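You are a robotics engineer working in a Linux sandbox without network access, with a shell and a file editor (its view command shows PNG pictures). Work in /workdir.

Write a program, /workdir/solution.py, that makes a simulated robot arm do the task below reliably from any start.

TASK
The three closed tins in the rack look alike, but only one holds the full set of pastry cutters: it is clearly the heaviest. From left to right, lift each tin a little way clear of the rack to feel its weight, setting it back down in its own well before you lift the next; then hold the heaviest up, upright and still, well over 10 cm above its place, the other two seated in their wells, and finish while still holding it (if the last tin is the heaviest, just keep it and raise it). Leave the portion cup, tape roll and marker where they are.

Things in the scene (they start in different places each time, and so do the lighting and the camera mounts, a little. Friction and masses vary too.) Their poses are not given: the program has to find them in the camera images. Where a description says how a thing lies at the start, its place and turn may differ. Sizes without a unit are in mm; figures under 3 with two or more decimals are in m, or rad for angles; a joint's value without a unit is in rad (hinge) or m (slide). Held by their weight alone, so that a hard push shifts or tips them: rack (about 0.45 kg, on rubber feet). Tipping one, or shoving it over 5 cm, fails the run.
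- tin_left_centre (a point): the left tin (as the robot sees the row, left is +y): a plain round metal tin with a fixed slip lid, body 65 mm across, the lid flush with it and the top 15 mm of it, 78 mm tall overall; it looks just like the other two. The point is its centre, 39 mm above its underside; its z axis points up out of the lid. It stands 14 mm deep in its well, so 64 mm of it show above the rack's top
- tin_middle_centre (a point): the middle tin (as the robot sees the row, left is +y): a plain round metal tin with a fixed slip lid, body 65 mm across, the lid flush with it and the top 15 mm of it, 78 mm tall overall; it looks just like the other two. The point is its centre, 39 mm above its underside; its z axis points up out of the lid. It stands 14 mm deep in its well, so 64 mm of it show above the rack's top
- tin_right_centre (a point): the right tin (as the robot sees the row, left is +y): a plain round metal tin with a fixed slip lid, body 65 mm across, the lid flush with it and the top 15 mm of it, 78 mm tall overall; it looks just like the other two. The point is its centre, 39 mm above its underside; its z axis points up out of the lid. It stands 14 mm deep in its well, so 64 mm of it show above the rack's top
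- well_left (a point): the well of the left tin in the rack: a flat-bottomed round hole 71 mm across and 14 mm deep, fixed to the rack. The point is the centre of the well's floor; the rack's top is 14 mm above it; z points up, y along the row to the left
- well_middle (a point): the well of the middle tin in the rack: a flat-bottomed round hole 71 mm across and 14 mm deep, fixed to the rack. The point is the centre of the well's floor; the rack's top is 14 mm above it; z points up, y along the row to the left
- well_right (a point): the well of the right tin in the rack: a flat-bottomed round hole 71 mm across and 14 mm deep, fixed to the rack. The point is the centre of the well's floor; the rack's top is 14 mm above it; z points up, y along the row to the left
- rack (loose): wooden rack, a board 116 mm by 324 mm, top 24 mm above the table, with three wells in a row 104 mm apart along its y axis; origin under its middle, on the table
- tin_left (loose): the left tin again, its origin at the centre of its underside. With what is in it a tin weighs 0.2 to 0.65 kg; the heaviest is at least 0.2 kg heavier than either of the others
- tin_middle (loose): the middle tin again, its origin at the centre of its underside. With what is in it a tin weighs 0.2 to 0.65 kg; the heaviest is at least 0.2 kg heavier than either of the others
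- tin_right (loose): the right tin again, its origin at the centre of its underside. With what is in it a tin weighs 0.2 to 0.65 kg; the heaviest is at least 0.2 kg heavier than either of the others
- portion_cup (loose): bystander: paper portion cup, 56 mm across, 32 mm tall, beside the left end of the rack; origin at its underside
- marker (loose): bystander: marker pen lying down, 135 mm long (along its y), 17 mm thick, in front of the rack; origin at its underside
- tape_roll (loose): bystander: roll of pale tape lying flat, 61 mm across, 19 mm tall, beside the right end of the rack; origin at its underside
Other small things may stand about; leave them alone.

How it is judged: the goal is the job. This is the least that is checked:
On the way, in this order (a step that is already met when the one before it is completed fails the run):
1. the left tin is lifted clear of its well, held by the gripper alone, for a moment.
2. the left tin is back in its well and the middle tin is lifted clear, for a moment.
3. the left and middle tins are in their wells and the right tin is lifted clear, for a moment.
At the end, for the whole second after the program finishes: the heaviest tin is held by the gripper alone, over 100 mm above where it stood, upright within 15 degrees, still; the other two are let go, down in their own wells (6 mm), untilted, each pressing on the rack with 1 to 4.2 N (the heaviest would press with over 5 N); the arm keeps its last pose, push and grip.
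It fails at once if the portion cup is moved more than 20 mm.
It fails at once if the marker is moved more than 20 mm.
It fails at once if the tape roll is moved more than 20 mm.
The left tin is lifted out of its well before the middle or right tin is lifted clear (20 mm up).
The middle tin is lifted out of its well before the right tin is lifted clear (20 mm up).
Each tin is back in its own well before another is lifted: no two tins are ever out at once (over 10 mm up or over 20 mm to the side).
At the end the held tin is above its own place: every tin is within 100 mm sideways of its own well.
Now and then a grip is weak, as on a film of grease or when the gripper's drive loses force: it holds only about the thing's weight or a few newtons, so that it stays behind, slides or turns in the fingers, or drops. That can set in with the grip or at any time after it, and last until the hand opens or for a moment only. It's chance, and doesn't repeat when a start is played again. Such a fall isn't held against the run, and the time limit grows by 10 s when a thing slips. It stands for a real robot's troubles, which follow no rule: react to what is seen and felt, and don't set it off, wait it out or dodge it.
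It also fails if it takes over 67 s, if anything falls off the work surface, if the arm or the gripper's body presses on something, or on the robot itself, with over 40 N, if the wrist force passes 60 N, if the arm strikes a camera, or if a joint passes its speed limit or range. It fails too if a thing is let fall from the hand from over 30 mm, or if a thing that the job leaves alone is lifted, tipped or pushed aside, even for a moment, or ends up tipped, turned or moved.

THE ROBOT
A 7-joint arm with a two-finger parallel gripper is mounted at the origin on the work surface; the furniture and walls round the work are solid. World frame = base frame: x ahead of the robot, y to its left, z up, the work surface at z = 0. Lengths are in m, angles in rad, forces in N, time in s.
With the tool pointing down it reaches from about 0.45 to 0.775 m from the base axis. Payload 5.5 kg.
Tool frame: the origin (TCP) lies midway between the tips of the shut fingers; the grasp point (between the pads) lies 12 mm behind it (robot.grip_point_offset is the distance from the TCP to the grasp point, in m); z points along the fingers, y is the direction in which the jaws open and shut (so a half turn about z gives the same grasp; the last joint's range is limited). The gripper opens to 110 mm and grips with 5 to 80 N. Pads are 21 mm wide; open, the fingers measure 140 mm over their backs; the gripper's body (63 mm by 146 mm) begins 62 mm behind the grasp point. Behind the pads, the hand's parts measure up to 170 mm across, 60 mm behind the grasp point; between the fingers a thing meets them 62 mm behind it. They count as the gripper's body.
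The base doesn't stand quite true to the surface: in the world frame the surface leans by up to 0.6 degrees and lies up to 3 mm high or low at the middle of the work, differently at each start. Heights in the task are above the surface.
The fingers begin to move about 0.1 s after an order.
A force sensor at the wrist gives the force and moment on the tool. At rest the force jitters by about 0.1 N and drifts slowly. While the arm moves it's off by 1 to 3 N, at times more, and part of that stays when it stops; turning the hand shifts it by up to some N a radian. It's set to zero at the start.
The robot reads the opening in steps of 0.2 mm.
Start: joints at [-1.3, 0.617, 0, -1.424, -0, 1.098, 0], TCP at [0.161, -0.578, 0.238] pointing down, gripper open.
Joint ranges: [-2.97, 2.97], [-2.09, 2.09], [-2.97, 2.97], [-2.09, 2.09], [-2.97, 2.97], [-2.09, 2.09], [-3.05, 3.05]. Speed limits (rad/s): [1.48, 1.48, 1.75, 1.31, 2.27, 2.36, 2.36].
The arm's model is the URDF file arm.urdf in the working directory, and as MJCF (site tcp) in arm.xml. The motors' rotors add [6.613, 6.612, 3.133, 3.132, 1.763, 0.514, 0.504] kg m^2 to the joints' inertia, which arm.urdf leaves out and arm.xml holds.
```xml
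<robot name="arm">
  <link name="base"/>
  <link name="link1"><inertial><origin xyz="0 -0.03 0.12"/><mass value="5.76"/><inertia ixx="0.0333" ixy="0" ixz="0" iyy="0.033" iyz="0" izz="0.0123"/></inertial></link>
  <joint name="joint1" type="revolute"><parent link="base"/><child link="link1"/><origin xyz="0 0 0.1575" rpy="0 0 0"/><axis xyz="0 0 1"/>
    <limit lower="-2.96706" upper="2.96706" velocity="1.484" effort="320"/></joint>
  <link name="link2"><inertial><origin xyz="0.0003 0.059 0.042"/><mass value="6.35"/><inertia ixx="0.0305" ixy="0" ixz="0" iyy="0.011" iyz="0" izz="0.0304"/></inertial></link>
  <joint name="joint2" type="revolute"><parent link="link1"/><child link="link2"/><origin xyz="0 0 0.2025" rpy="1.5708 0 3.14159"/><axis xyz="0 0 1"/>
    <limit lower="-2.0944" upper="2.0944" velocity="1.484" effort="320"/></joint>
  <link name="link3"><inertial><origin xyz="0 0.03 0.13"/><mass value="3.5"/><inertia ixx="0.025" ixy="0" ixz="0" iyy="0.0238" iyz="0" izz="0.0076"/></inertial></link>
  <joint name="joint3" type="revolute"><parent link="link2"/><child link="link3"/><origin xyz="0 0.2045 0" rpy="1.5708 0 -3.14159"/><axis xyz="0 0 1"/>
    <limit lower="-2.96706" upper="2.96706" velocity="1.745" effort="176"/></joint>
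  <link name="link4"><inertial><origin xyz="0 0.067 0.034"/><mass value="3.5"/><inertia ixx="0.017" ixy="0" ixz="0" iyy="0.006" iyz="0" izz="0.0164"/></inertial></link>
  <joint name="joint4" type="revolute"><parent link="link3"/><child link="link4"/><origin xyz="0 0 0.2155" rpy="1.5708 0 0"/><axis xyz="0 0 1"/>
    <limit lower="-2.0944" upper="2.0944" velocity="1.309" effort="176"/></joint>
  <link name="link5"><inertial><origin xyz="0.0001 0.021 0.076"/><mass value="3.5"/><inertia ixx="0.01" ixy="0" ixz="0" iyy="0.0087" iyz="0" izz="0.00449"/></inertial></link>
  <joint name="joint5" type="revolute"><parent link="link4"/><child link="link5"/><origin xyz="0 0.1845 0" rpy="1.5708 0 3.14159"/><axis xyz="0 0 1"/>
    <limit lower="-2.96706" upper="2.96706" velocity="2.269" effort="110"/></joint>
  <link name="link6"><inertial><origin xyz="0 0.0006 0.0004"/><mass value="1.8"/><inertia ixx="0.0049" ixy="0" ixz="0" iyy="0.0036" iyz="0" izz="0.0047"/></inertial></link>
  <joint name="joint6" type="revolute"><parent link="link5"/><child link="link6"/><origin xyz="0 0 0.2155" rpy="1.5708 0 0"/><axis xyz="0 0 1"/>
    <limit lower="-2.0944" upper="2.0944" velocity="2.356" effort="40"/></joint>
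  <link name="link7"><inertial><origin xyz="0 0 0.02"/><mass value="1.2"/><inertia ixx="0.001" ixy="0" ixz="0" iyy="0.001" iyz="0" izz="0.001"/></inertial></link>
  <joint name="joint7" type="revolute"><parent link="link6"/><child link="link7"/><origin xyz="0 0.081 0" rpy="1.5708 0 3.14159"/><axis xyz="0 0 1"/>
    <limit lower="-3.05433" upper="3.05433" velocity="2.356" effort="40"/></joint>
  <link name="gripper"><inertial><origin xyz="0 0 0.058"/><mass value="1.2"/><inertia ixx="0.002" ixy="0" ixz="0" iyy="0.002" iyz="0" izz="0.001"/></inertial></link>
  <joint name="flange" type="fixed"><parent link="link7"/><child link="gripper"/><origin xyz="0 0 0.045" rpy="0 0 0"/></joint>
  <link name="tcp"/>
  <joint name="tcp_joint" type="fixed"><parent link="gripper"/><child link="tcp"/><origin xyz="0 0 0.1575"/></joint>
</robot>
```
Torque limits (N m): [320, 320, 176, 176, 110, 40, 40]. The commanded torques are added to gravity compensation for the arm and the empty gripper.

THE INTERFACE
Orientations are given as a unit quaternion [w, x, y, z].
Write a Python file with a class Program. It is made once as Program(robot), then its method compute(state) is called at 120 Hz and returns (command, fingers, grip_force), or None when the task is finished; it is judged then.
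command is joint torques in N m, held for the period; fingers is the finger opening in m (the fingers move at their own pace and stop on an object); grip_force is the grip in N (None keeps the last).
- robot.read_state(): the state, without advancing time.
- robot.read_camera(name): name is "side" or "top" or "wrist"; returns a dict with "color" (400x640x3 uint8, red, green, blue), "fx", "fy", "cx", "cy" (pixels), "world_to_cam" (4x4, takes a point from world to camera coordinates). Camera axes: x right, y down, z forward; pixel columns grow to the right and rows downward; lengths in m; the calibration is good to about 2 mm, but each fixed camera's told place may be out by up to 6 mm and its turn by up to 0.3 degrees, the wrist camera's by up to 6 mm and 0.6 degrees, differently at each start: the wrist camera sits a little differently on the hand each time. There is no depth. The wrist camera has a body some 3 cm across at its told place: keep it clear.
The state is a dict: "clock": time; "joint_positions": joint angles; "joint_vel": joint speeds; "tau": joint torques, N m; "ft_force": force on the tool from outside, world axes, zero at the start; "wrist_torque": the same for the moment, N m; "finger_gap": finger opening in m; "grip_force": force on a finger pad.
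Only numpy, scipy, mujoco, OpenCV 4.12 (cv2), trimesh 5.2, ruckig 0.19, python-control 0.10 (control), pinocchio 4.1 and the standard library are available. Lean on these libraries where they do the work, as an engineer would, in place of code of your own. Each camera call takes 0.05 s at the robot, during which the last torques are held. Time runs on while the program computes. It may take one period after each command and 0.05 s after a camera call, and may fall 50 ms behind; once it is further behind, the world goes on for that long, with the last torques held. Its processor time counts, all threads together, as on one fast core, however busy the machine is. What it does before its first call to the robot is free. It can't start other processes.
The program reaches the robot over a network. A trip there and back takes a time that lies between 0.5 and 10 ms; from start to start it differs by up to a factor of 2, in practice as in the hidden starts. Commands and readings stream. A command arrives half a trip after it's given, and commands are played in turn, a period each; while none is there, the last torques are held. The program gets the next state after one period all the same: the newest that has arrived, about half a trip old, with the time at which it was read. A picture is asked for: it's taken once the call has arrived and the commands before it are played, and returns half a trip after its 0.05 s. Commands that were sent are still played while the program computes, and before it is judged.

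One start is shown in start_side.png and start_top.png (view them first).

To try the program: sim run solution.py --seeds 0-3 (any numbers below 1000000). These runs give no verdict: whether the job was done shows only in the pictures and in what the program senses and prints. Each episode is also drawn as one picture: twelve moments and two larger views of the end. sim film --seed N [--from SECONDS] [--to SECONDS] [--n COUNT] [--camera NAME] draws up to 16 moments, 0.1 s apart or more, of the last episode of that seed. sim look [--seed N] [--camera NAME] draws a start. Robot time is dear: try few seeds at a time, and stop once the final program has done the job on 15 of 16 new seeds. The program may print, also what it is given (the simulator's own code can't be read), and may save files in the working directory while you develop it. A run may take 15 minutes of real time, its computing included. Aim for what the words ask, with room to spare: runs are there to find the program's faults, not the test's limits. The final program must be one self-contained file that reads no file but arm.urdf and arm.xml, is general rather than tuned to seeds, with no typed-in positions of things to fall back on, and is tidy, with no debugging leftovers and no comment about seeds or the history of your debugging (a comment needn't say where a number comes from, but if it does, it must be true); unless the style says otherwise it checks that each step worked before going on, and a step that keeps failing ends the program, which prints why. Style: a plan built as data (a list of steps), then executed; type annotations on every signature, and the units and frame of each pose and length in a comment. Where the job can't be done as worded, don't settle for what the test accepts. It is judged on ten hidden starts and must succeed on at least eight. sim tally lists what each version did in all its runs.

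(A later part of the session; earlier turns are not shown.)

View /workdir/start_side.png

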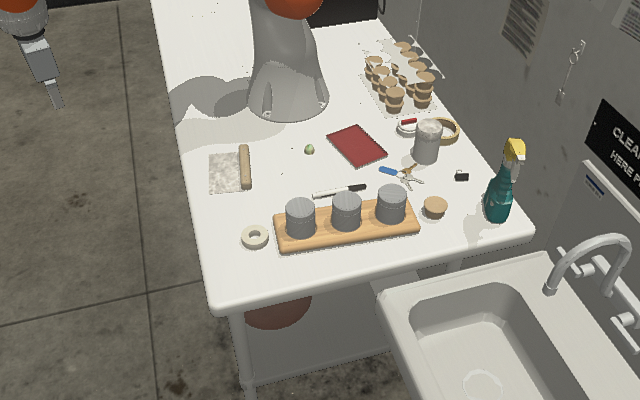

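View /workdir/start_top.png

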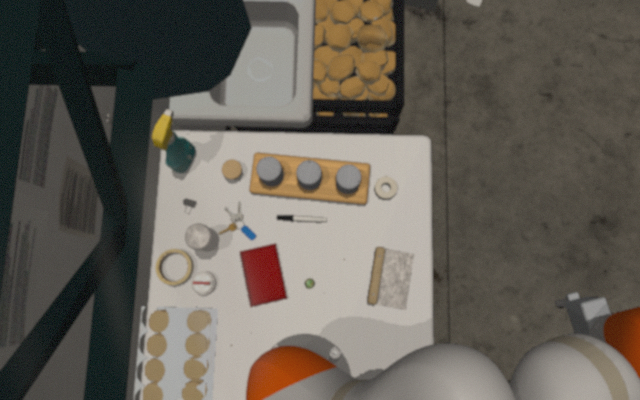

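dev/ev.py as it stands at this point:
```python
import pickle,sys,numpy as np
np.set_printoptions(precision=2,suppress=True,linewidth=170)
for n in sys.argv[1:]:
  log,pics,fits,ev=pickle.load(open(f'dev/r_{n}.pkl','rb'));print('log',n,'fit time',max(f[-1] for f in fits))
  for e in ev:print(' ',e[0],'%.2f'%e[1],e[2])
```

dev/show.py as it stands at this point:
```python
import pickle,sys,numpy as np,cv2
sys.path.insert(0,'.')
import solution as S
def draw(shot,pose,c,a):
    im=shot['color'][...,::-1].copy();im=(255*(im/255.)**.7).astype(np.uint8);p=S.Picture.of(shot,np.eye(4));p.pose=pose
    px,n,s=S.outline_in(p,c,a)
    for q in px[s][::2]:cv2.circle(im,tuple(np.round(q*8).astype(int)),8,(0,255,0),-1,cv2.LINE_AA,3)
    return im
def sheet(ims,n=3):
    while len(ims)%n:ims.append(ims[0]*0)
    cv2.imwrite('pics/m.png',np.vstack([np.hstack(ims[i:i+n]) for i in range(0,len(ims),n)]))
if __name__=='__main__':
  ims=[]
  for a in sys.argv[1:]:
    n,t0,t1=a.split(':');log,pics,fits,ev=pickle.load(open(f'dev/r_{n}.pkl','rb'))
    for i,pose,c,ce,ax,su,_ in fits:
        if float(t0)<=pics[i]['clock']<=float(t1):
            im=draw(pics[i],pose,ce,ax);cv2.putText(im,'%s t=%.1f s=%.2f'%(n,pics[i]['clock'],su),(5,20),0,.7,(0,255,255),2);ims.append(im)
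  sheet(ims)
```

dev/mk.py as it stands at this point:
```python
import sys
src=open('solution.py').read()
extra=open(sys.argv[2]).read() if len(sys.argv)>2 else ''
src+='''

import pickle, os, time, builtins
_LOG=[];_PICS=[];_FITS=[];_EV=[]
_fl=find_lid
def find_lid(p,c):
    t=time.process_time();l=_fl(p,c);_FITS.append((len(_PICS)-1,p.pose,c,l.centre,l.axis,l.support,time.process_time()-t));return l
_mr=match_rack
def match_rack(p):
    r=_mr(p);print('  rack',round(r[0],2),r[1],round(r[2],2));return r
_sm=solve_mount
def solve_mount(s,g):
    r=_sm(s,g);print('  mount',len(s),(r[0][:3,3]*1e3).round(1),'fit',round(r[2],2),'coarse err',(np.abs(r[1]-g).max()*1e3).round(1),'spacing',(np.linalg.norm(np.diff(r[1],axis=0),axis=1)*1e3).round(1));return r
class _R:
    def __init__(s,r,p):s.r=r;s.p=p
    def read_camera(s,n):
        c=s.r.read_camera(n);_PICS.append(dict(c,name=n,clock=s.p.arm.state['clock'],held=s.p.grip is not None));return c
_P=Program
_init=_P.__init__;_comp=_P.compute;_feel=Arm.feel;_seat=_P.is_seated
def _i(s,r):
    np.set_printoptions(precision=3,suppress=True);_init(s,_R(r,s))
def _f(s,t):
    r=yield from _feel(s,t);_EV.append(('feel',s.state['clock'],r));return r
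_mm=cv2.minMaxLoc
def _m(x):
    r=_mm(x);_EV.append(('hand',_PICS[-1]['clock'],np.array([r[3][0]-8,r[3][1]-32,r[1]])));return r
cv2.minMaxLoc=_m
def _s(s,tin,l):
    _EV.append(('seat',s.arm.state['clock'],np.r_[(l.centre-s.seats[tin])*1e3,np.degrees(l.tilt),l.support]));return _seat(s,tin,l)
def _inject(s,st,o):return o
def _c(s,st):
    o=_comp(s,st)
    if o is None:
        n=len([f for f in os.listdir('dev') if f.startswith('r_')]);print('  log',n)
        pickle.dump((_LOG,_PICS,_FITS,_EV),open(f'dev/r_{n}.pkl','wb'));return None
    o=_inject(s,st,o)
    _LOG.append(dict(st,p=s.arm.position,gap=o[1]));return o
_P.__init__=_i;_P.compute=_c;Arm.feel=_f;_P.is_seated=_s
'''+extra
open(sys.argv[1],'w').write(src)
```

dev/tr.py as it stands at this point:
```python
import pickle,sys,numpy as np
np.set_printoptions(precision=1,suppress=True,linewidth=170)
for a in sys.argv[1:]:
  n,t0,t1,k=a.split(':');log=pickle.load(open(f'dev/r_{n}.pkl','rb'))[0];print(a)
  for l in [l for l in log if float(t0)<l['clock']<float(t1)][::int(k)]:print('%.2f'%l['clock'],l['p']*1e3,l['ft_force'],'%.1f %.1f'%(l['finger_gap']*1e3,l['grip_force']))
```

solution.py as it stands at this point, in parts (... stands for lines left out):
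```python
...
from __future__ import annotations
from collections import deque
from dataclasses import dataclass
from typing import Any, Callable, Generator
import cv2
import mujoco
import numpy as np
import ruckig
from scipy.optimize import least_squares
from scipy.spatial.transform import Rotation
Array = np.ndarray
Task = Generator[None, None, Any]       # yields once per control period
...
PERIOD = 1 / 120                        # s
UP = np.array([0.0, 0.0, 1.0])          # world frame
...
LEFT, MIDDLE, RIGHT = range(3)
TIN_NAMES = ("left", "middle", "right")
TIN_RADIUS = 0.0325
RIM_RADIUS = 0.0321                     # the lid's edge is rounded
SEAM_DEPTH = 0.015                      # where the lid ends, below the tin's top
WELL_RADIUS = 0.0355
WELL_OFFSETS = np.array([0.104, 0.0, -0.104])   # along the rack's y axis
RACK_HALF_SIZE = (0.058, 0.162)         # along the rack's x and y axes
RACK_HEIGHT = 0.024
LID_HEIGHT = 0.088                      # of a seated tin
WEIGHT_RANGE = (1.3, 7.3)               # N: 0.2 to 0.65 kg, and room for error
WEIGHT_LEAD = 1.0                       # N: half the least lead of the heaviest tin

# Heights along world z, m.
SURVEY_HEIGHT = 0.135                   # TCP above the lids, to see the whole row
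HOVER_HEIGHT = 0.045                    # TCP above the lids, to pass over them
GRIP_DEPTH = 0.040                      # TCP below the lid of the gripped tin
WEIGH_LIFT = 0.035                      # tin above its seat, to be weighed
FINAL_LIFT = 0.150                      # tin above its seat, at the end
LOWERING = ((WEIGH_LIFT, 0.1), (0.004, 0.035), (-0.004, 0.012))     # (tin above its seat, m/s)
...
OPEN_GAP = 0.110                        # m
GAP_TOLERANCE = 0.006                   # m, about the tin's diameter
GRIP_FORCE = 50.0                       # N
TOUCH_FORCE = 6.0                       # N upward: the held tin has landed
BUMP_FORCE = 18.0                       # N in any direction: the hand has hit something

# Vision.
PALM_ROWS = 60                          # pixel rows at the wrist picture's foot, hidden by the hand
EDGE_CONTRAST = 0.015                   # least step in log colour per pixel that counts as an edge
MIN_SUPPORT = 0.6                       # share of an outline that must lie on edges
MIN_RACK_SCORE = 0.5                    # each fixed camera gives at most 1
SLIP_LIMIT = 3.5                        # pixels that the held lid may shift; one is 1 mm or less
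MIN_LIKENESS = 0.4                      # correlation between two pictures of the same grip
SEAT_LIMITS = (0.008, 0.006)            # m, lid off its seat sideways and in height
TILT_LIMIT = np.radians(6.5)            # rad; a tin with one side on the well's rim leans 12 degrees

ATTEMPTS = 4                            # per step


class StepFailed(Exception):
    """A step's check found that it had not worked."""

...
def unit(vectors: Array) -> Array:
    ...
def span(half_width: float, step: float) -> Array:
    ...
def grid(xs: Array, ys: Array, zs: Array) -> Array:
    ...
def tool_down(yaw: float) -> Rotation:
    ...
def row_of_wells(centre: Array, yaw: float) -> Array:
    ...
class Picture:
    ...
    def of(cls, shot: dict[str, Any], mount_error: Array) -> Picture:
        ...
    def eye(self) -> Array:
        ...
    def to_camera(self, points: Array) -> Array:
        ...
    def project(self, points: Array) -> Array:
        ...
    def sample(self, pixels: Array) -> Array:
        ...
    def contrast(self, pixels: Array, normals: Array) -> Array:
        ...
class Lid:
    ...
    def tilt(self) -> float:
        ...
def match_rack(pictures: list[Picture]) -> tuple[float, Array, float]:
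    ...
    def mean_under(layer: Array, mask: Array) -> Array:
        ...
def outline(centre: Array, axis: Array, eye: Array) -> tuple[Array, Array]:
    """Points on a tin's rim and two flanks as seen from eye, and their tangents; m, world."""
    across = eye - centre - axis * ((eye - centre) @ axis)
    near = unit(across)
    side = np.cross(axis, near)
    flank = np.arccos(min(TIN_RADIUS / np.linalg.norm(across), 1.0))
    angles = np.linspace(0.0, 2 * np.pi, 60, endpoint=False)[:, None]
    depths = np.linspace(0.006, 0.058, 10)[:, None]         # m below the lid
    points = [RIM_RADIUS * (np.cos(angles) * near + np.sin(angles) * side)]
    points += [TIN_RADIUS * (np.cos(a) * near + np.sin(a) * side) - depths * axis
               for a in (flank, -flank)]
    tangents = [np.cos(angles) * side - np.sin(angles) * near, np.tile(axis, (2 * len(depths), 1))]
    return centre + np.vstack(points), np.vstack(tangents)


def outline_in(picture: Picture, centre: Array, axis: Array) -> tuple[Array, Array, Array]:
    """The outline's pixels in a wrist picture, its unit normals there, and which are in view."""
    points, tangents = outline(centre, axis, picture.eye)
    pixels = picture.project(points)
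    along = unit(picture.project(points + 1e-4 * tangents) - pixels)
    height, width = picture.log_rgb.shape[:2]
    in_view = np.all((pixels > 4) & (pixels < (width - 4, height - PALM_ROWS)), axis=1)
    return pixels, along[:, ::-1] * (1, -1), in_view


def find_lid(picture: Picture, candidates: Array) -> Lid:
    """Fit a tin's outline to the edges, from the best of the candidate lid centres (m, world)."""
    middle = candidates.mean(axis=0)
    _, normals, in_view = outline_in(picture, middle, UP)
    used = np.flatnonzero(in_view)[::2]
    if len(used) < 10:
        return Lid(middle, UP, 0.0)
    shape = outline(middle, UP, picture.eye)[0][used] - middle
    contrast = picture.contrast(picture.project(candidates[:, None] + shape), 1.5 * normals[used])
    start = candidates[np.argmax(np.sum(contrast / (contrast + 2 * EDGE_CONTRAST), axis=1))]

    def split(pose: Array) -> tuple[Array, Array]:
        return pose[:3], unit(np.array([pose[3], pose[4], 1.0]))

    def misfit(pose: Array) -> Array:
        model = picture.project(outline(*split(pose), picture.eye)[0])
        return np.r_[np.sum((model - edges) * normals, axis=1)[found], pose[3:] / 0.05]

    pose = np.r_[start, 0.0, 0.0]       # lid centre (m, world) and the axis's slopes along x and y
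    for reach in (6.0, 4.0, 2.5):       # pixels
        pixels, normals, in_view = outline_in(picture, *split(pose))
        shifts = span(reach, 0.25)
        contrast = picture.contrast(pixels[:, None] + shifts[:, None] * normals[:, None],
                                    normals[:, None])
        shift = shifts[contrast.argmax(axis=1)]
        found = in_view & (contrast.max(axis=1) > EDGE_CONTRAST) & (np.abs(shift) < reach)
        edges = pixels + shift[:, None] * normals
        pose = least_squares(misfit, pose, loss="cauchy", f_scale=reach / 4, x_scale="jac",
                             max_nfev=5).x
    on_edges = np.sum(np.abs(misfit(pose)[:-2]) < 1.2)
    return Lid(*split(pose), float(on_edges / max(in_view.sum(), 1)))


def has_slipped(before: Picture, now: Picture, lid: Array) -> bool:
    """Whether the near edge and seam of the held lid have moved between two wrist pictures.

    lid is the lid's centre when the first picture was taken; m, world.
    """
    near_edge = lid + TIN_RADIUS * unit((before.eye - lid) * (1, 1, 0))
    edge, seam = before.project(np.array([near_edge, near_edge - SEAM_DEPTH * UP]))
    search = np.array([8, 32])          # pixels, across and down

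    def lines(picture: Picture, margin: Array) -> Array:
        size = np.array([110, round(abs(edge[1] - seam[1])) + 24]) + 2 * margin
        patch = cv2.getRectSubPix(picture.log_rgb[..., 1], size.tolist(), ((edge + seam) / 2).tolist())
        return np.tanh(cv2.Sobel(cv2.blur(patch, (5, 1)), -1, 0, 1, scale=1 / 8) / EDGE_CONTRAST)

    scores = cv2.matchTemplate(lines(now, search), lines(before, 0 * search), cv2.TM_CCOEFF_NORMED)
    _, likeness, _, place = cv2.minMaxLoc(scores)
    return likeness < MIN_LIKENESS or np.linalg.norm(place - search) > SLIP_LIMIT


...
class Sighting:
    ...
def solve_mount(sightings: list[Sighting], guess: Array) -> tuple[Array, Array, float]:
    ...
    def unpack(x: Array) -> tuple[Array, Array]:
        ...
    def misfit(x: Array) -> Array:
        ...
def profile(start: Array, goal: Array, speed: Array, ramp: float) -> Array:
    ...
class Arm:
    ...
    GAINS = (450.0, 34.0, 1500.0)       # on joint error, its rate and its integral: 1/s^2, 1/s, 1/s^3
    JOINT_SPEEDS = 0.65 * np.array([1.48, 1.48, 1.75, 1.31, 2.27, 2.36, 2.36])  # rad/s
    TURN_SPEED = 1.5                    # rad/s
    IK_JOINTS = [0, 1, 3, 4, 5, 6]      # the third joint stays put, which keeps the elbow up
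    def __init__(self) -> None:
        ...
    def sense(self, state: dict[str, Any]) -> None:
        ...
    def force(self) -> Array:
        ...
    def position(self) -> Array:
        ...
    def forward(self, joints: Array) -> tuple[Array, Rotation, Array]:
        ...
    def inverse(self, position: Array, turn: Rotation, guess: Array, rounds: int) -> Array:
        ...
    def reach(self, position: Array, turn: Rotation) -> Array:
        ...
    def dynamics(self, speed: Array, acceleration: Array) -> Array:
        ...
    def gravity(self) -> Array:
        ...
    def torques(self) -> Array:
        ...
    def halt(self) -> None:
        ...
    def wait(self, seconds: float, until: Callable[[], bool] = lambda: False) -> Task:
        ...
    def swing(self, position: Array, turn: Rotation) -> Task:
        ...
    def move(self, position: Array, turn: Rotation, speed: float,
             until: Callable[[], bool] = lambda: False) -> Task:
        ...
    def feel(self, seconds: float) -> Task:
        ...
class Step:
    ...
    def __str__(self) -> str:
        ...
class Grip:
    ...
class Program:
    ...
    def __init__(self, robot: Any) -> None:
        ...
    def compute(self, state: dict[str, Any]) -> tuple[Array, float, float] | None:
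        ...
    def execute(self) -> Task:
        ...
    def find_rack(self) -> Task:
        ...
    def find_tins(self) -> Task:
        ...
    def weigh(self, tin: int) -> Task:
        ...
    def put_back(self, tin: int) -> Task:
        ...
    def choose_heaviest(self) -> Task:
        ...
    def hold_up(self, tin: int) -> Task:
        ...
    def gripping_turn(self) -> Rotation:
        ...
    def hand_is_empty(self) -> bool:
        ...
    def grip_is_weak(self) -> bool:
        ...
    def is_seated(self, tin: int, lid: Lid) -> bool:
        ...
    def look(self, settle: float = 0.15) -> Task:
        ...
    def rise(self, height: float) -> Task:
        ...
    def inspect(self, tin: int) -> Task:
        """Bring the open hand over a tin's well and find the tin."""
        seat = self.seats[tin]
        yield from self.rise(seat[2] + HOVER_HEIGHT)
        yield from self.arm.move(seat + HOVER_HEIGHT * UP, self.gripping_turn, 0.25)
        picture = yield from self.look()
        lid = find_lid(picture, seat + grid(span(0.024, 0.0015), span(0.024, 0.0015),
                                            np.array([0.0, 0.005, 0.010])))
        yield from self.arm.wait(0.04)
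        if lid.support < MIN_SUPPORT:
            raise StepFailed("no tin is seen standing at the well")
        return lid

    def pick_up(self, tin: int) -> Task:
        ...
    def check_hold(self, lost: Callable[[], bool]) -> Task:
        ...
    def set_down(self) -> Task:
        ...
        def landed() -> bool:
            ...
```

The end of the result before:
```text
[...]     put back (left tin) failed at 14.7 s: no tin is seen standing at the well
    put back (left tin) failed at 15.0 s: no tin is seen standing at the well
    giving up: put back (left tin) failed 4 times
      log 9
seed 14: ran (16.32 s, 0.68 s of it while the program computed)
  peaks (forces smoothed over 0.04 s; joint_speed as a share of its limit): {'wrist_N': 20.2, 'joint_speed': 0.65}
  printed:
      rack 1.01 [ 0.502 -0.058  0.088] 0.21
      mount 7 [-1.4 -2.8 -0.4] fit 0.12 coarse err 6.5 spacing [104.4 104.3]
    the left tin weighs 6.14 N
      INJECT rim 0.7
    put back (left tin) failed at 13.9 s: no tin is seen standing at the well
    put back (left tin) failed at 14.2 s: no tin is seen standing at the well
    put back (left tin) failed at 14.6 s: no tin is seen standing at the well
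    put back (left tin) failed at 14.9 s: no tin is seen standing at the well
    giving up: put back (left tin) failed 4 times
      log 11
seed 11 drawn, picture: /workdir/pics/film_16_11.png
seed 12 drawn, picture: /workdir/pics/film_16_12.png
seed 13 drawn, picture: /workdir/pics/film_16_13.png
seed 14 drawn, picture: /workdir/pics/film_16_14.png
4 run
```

```bash
cd /workdir; python dev/ev.py 12; python dev/show.py 9:13:13.9 10:13:14 11:13:14 12:20:36
```

View /workdir/pics/m.png

```text
log 12 fit time 0.18560758900000018
  seat 7.14 [ 0.18 -0.01  0.24  1.4   0.94]
  feel 8.51 [-0.32  0.09]
  feel 10.61 [2.17 2.25]
  hand 10.61 [0.   7.   0.86]
  seat 14.66 [-0.78  2.11  0.04  1.5   0.91]
  feel 16.02 [-0.32  0.11]
  feel 18.12 [2.12 2.28]
  hand 18.12 [0.   0.   0.95]
  seat 21.37 [ -1.41 -14.9   10.06   3.44   0.61]
  seat 21.62 [ -1.38 -14.88   9.98   4.89   0.79]
  feel 23.35 [-0.32  0.12]
  feel 25.27 [1.96 2.28]
  hand 25.27 [  3.   -15.     0.41]
  seat 27.98 [  1.71 -13.52   8.84   4.12   0.76]
  seat 28.23 [  1.67 -13.51   8.82   4.97   0.85]
  feel 29.95 [-0.01  0.1 ]
  feel 31.90 [2.12 2.27]
  hand 31.90 [0.   0.   0.97]
  seat 34.60 [  3.42 -13.89   9.32   3.47   0.69]
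  seat 34.96 [  3.49 -13.96   8.84   4.2    0.76]
```

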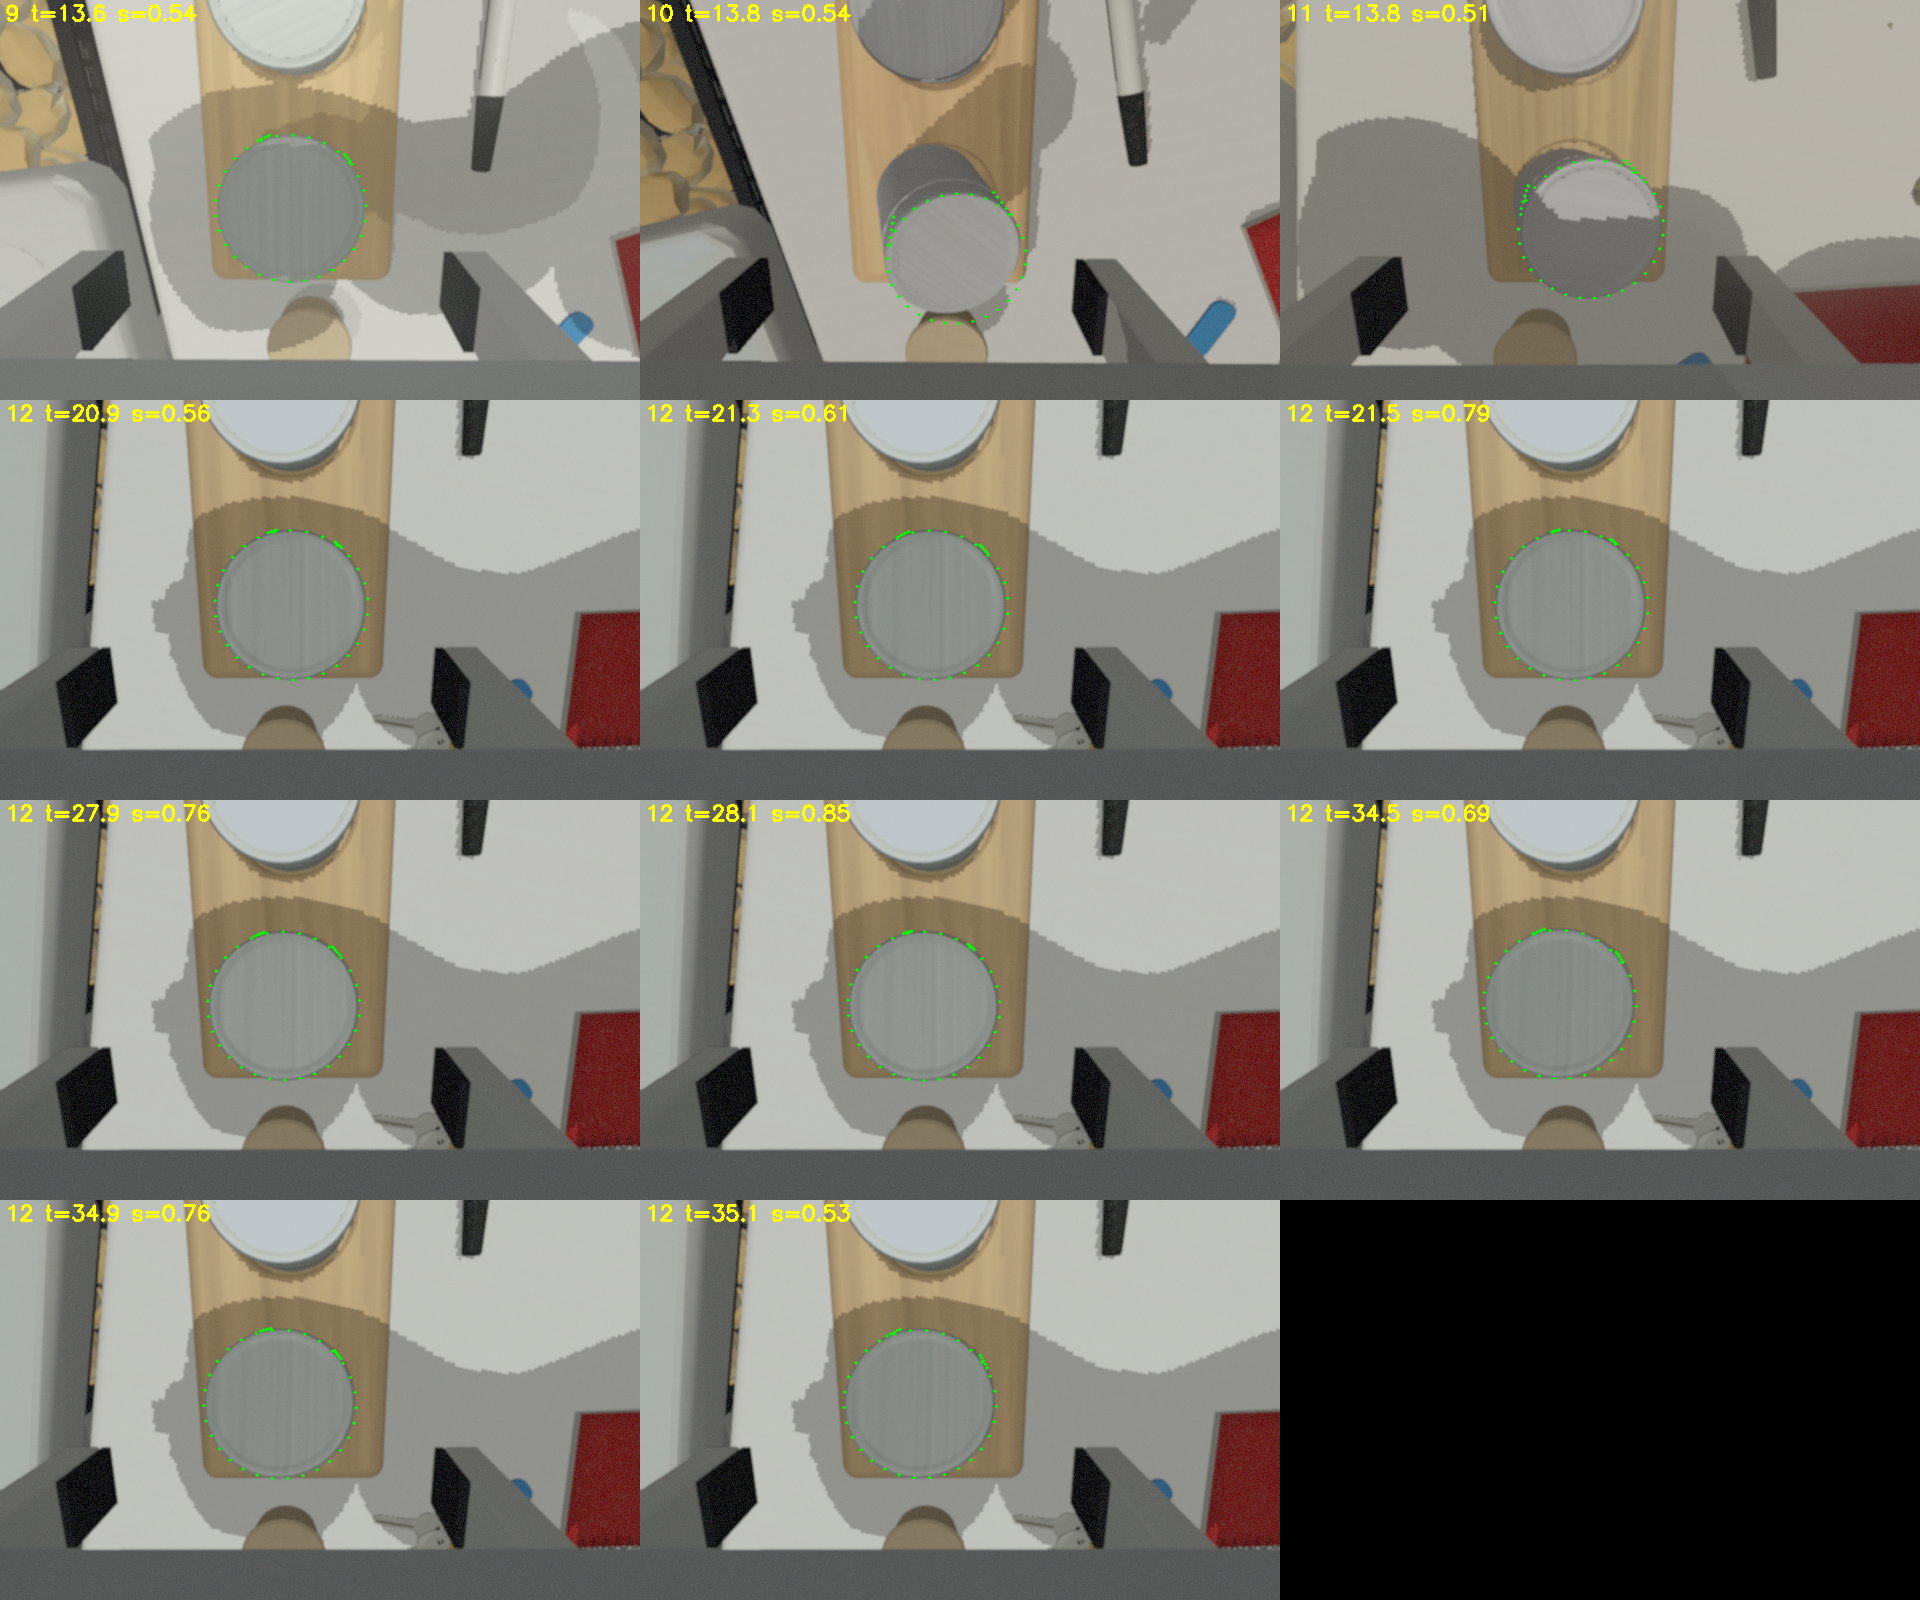

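```bash
cd /workdir; python - <<'E'
exec(open('dev/ed.py').read())
rep('''    in_view = np.all((pixels > 4) & (pixels < (width - 4, height - PALM_ROWS)), axis=1)
''','''    in_view = np.all((pixels > 4) & (pixels < (width - 4, height - PALM_ROWS)), axis=1)
    end_on = np.linalg.norm(np.cross(picture.eye - centre, axis)) < 1.2 * TIN_RADIUS
    in_view[RIM_POINTS:] &= not end_on
''')
rep("np.linspace(0.0, 2 * np.pi, 60, endpoint=False)","np.linspace(0.0, 2 * np.pi, RIM_POINTS, endpoint=False)")
rep("EDGE_CONTRAST = 0.015 ","RIM_POINTS = 60                         # samples round a lid\nEDGE_CONTRAST = 0.015 ")
between('def find_lid','    contrast = picture.contrast(picture.project(cand','''def find_lid(picture: Picture, candidates: Array, axis: Array = UP) -> Lid:
    """Fit a tin's outline to the edges in a wrist picture.

    Starts from the best of the candidate lid centres (m, world) and stays near the given axis.
    """
    middle = candidates.mean(axis=0)
    _, normals, in_view = outline_in(picture, middle, axis)
    used = np.flatnonzero(in_view)[::2]
    if len(used) < 10:
        return Lid(middle, axis, 0.0)
    shape = outline(middle, axis, picture.eye)[0][used] - middle
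''')
rep('''[found], pose[3:] / 0.05]''','''[found], (pose[3:] - slopes) / 0.05]''')
rep('''    pose = np.r_[start, 0.0, 0.0]       # lid centre (m, world) and the axis's slopes along x and y
''','''    slopes = axis[:2] / axis[2]
    pose = np.r_[start, slopes]         # lid centre (m, world) and the axis's slopes along x and y
''')
save()
s=open('dev/mk.py').read()
s=s.replace("def find_lid(p,c):","def find_lid(p,c,a=UP):").replace("_fl(p,c)","_fl(p,c,a)")
open('dev/mk.py','w').write(s)
E
cat > dev/t3.py <<'E'
import sys;sys.path.insert(0,'dev');sys.path.insert(0,'.')
from show import *
import time
np.set_printoptions(precision=1,suppress=True,linewidth=170)
ims=[]
for n,t0,t1 in((9,13,13.9),(10,13,14),(11,13,14),(12,20,21),(12,27,28),(12,34,34.6),(8,14,15),(8,22,23),(8,30,31)):
  log,pics,fits,ev=pickle.load(open(f'dev/r_{n}.pkl','rb'))
  i,pose,c,*_=[f for f in fits if t0<pics[f[0]]['clock']<t1][0]
  p=S.Picture.of(pics[i],np.eye(4));p.pose=pose;seat=c.mean(0)-[0,0,.005]
  L=[S.find_lid(p,c)];t=time.process_time()
  for a in np.arange(8)*np.pi/4:
    ax=S.unit(np.array([.24*np.cos(a),.24*np.sin(a),1]))
    L.append(S.find_lid(p,seat+S.grid(S.span(.026,.002),S.span(.026,.002),np.array([.003,.008])),ax))
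  print(n,t0,'t',time.process_time()-t,'upright',L[0].support)
  L.sort(key=lambda l:-l.support)
  for l in L[:4]:print('   ',(l.centre-seat)*1e3,'tilt %.1f dir+pi %.1f sup %.2f'%(np.degrees(l.tilt),np.arctan2(l.axis[1],l.axis[0])+np.pi,l.support))
  ims.append(draw(pics[i],pose,L[0].centre,L[0].axis))
sheet(ims)
E
python dev/t3.py; python dev/tr.py 12:8.6:10.7:14
```

View /workdir/pics/m.png

```text
9 13 t 0.12913279099999997 upright 0.5375
    [ -2.2 -13.5   7.3] tilt 15.6 dir+pi 0.9 sup 1.00
    [ -1.3 -13.7   7.3] tilt 14.7 dir+pi 1.5 sup 1.00
    [ -0.5 -13.7   8.1] tilt 13.9 dir+pi 2.1 sup 0.89
    [ -2.4 -12.9   8.1] tilt 11.2 dir+pi 0.5 sup 0.84
10 13 t 0.1313178399999999 upright 0.5375
    [-9.1  9.2  4.5] tilt 15.1 dir+pi 5.4 sup 0.93
    [-9.1  9.3  4.5] tilt 15.3 dir+pi 5.4 sup 0.93
    [-9.4  4.3  6.9] tilt 11.0 dir+pi 6.2 sup 0.71
    [-7.9  5.2  5.2] tilt 12.4 dir+pi 2.0 sup 0.55
11 13 t 0.130518715 upright 0.5125
    [-11.   -7.    4.9] tilt 13.8 dir+pi 0.4 sup 0.84
    [-7.9 -9.   5. ] tilt 15.9 dir+pi 2.0 sup 0.83
    [-11.   -7.    4.9] tilt 14.0 dir+pi 0.4 sup 0.82
    [-8.2 -9.2  6.4] tilt 13.7 dir+pi 1.7 sup 0.77
12 20 t 0.11502243999999995 upright 0.5625
    [ -1.9 -15.4   8.6] tilt 16.0 dir+pi 0.9 sup 0.98
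    [  0.  -15.4   8.4] tilt 16.1 dir+pi 2.2 sup 0.98
    [  0.1 -14.5   8.7] tilt 10.9 dir+pi 2.5 sup 0.84
    [ -1.9 -14.8   8.9] tilt 11.7 dir+pi 0.7 sup 0.76
12 27 t 0.12311304 upright 0.7625
    [  2.  -13.8   6.2] tilt 13.8 dir+pi 1.6 sup 0.93
    [  2.4 -13.9   6.9] tilt 13.7 dir+pi 1.9 sup 0.93
    [  1.5 -13.9   6.3] tilt 14.9 dir+pi 1.3 sup 0.92
    [  1.7 -13.5   8.8] tilt 4.1 dir+pi 1.4 sup 0.76
12 34 t 0.1268460870000001 upright 0.6875
    [  2.8 -14.5   7.5] tilt 14.0 dir+pi 0.9 sup 0.98
    [  3.7 -14.4   6.1] tilt 14.4 dir+pi 1.6 sup 0.97
    [  4.3 -14.5   7.6] tilt 13.1 dir+pi 2.0 sup 0.93
    [  2.6 -14.5   8.8] tilt 12.8 dir+pi 0.6 sup 0.91
8 14 t 0.123267974 upright 0.7625
    [0.4 0.1 0.8] tilt 1.6 dir+pi 4.1 sup 0.90
    [0.3 0.1 1. ] tilt 1.7 dir+pi 4.4 sup 0.81
    [-0.  -0.9  1.4] tilt 0.7 dir+pi 1.5 sup 0.76
    [-1.2 -2.3  1.6] tilt 9.7 dir+pi 0.8 sup 0.72
8 22 t 0.12440536999999985 upright 0.85
    [-1.  -0.4  2.1] tilt 3.0 dir+pi 1.3 sup 0.85
    [-0.1  2.   0.6] tilt 2.6 dir+pi 4.5 sup 0.82
    [0.  1.7 0.6] tilt 1.4 dir+pi 3.9 sup 0.80
    [-0.9 -0.9  0.7] tilt 11.2 dir+pi 1.4 sup 0.72
8 30 t 0.12977737700000036 upright 0.825
    [-0.2  1.5  0.5] tilt 2.4 dir+pi 4.4 sup 0.86
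    [0.  1.6 0. ] tilt 1.9 dir+pi 4.0 sup 0.85
    [-1.2 -0.8  2.1] tilt 3.0 dir+pi 1.2 sup 0.82
    [-0.9 -2.5  2.4] tilt 13.3 dir+pi 1.8 sup 0.79
12:8.6:10.7:14
8.61 [540.2 111.5  48.7] [-0.5  0.1  0.1] 110.0 0.0
8.72 [540.2 111.5  48.7] [-0.4  0.3  0.3] 77.6 0.0
8.84 [540.2 111.5  48.7] [-0.7  0.4  0.1] 64.4 50.0
9.02 [540.2 111.5  48.7] [-0.2  0.3 -1.7] 62.7 19.5
9.13 [540.  111.5  49.7] [ 0.1 -0.2 -3. ] 62.7 17.9
9.25 [540.1 111.5  54.1] [-0.4 -0.4 -2.6] 62.7 17.9
9.37 [540.2 111.5  60.6] [-1.   0.7 -3.4] 62.7 17.9
9.48 [540.2 111.5  67.6] [-0.   0.6 -1.4] 62.7 17.9
9.60 [540.2 111.5  74.6] [ 0.   0.5 -1.7] 62.7 17.9
9.72 [540.2 111.5  80.5] [-0.  -0.2 -1.6] 62.7 17.9
9.83 [540.2 111.5  83.2] [-0.5  0.4 -1.5] 62.7 17.9
9.95 [540.2 111.5  83.7] [-0.8 -0.2 -1.9] 62.7 17.9
10.07 [540.2 111.5  83.8] [-0.7  0.  -2.4] 62.7 17.9
10.18 [540.2 111.5  83.8] [-0.4 -0.  -2.2] 62.7 17.9
10.30 [540.2 111.5  83.7] [-0.5  0.1 -2.3] 62.7 17.9
10.42 [540.2 111.5  83.7] [-0.5  0.  -2.2] 62.7 17.9
10.53 [540.2 111.5  83.7] [-0.4  0.1 -2. ] 62.7 17.9
```

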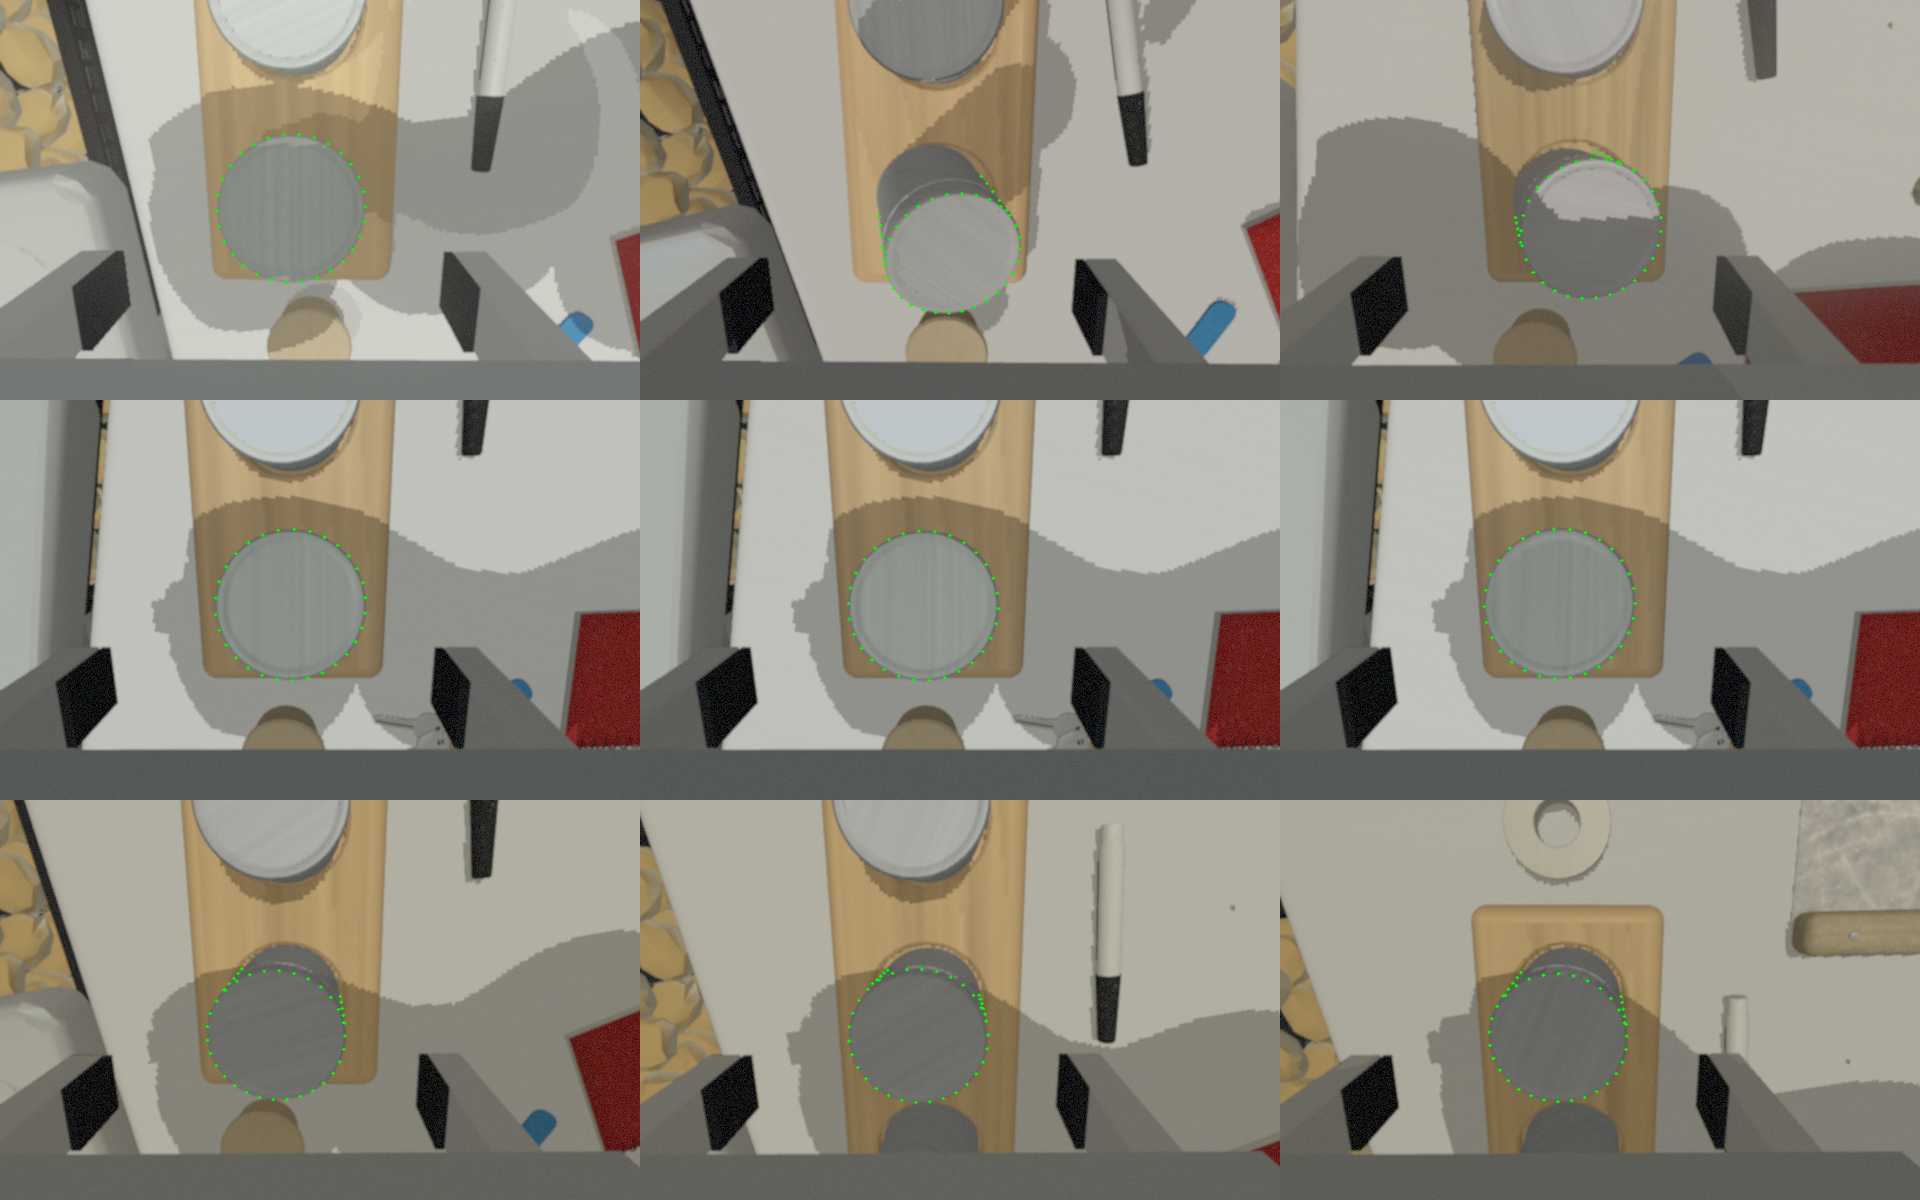

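```bash
cd /workdir; python - <<'E'
exec(open('dev/ed.py').read())
between('''        lid = find_lid(picture, seat + grid(''','''        if lid.support < MIN_SUPPORT:
            raise StepFailed("no tin''','''        lid = find_lid(picture, seat + grid(span(0.012, 0.001), span(0.012, 0.001), np.zeros(1)))
        if lid.support < MIN_SUPPORT or not self.is_seated(tin, lid):
            yield from self.arm.wait(0.04)
            lid = find_leaning_lid(picture, seat)
        yield from self.arm.wait(0.04)
''')
rep('''def has_slipped''','''def find_leaning_lid(picture: Picture, seat: Array) -> Lid:
    """Fit a tin that may have one side on its well's rim; seat is a seated lid's centre, m, world."""
    candidates = seat + grid(span(0.03, 0.002), span(0.03, 0.002), np.array([0.002, 0.008]))

    def leaning(heading: float) -> Array:
        return np.r_[np.sin(RIM_LEAN) * np.array([np.cos(heading), np.sin(heading)]), np.cos(RIM_LEAN)]

    axes = [UP] + [leaning(heading) for heading in np.arange(8) * np.pi / 4]
    lid = max((find_lid(picture, candidates, axis) for axis in axes), key=lambda fit: fit.support)
    offset = lid.centre - seat
    if lid.tilt > TILT_LIMIT and np.hypot(*offset[:2]) > SEAT_LIMITS[0]:
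        # The lid's offset from the well tells the way it leans better than its outline does.
        lid.axis = leaning(np.arctan2(offset[1], offset[0]))
    return lid


def has_slipped''')
rep('''TILT_LIMIT = np.radians(6.5)            # rad; a tin with one side on the well's rim leans 12 degrees
''','''TILT_LIMIT = RIM_LEAN / 2               # rad from upright
''')
rep('''WEIGHT_RANGE =''','''RIM_LEAN = np.radians(13.0)             # rad, of a tin with one side caught on its well's rim
WEIGHT_RANGE =''')
save()
E
python dev/mk.py dev/faults.py dev/inj.py && sim run dev/faults.py --seeds 11-14
```

```text
seed 11: ran (52.06 s, 1.21 s of it while the program computed)
  peaks (forces smoothed over 0.04 s; joint_speed as a share of its limit): {'wrist_N': 14.68, 'joint_speed': 0.65}
  printed:
      rack 0.94 [ 0.514 -0.082  0.088] -0.21
      mount 7 [-1.5 -4.8 -5.9] fit 0.3 coarse err 12.3 spacing [104.6 105.2]
    the left tin weighs 2.75 N
      INJECT rim 2.2
    put back (left tin) failed at 13.4 s: the tin is not down in its well
    the middle tin weighs 5.41 N
    the right tin weighs 2.93 N
      INJECT drop 43.9
    hold up (middle tin) failed at 43.9 s: the grip weakened on the way up
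    hold up (middle tin) failed at 49.4 s: no tin is seen standing at the well
    hold up (middle tin) failed at 50.0 s: no tin is seen standing at the well
    hold up (middle tin) failed at 50.5 s: no tin is seen standing at the well
    giving up: hold up (middle tin) failed 4 times
      log 14
seed 12: ran (45.42 s, 1.14 s of it while the program computed)
  peaks (forces smoothed over 0.04 s; joint_speed as a share of its limit): {'wrist_N': 12.72, 'joint_speed': 0.65}
  printed:
      rack 1.35 [0.562 0.01  0.088] 0.21
      mount 7 [-0.4  0.3  3.3] fit 0.23 coarse err 1.0 spacing [103.8 105.1]
    the left tin weighs 2.23 N
      INJECT rim 4.2
    put back (left tin) failed at 13.5 s: the tin is not down in its well
    the middle tin weighs 2.84 N
    the right tin weighs 6.35 N
      INJECT drop 35.7
    hold up (right tin) failed at 35.7 s: the grip weakened on the way up
    done: holding the heaviest tin
      log 13
seed 13: ran (52.58 s, 1.47 s of it while the program computed)
  peaks (forces smoothed over 0.04 s; joint_speed as a share of its limit): {'wrist_N': 15.05, 'joint_speed': 0.65}
  printed:
      rack 1.4 [ 0.542 -0.07   0.088] -0.1
      mount 7 [-3.3 -0.5  1.1] fit 0.2 coarse err 2.8 spacing [103.9 106.1]
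    the left tin weighs 5.17 N
      INJECT rim 4.8
    put back (left tin) failed at 13.5 s: the tin is not down in its well
    the middle tin weighs 2.52 N
    the right tin weighs 3.15 N
      INJECT drop 44.3
    hold up (left tin) failed at 44.4 s: the grip weakened on the way up
    hold up (left tin) failed at 49.9 s: no tin is seen standing at the well
    hold up (left tin) failed at 50.5 s: no tin is seen standing at the well
    hold up (left tin) failed at 51.0 s: no tin is seen standing at the well
    giving up: hold up (left tin) failed 4 times
      log 15
seed 14: ran (53.43 s, 1.72 s of it while the program computed)
  peaks (forces smoothed over 0.04 s; joint_speed as a share of its limit): {'wrist_N': 20.8, 'joint_speed': 0.85}
  printed:
      rack 1.01 [ 0.502 -0.058  0.088] 0.21
      mount 7 [-1.4 -2.6 -0.4] fit 0.16 coarse err 6.5 spacing [104.4 104.4]
    the left tin weighs 6.14 N
      INJECT rim 0.6
    put back (left tin) failed at 13.4 s: the tin is not down in its well
    put back (left tin) failed at 14.4 s: [0.469 0.029 0.113] m is out of reach
    the middle tin weighs 2.08 N
    the right tin weighs 2.14 N
      INJECT drop 45.2
    hold up (left tin) failed at 45.2 s: the grip weakened on the way up
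    hold up (left tin) failed at 50.8 s: no tin is seen standing at the well
    hold up (left tin) failed at 51.3 s: no tin is seen standing at the well
    hold up (left tin) failed at 51.9 s: no tin is seen standing at the well
    giving up: hold up (left tin) failed 4 times
      log 16
seed 11 drawn, picture: /workdir/pics/film_20_11.png
seed 12 drawn, picture: /workdir/pics/film_20_12.png
seed 13 drawn, picture: /workdir/pics/film_20_13.png
seed 14 drawn, picture: /workdir/pics/film_20_14.png
4 run
```

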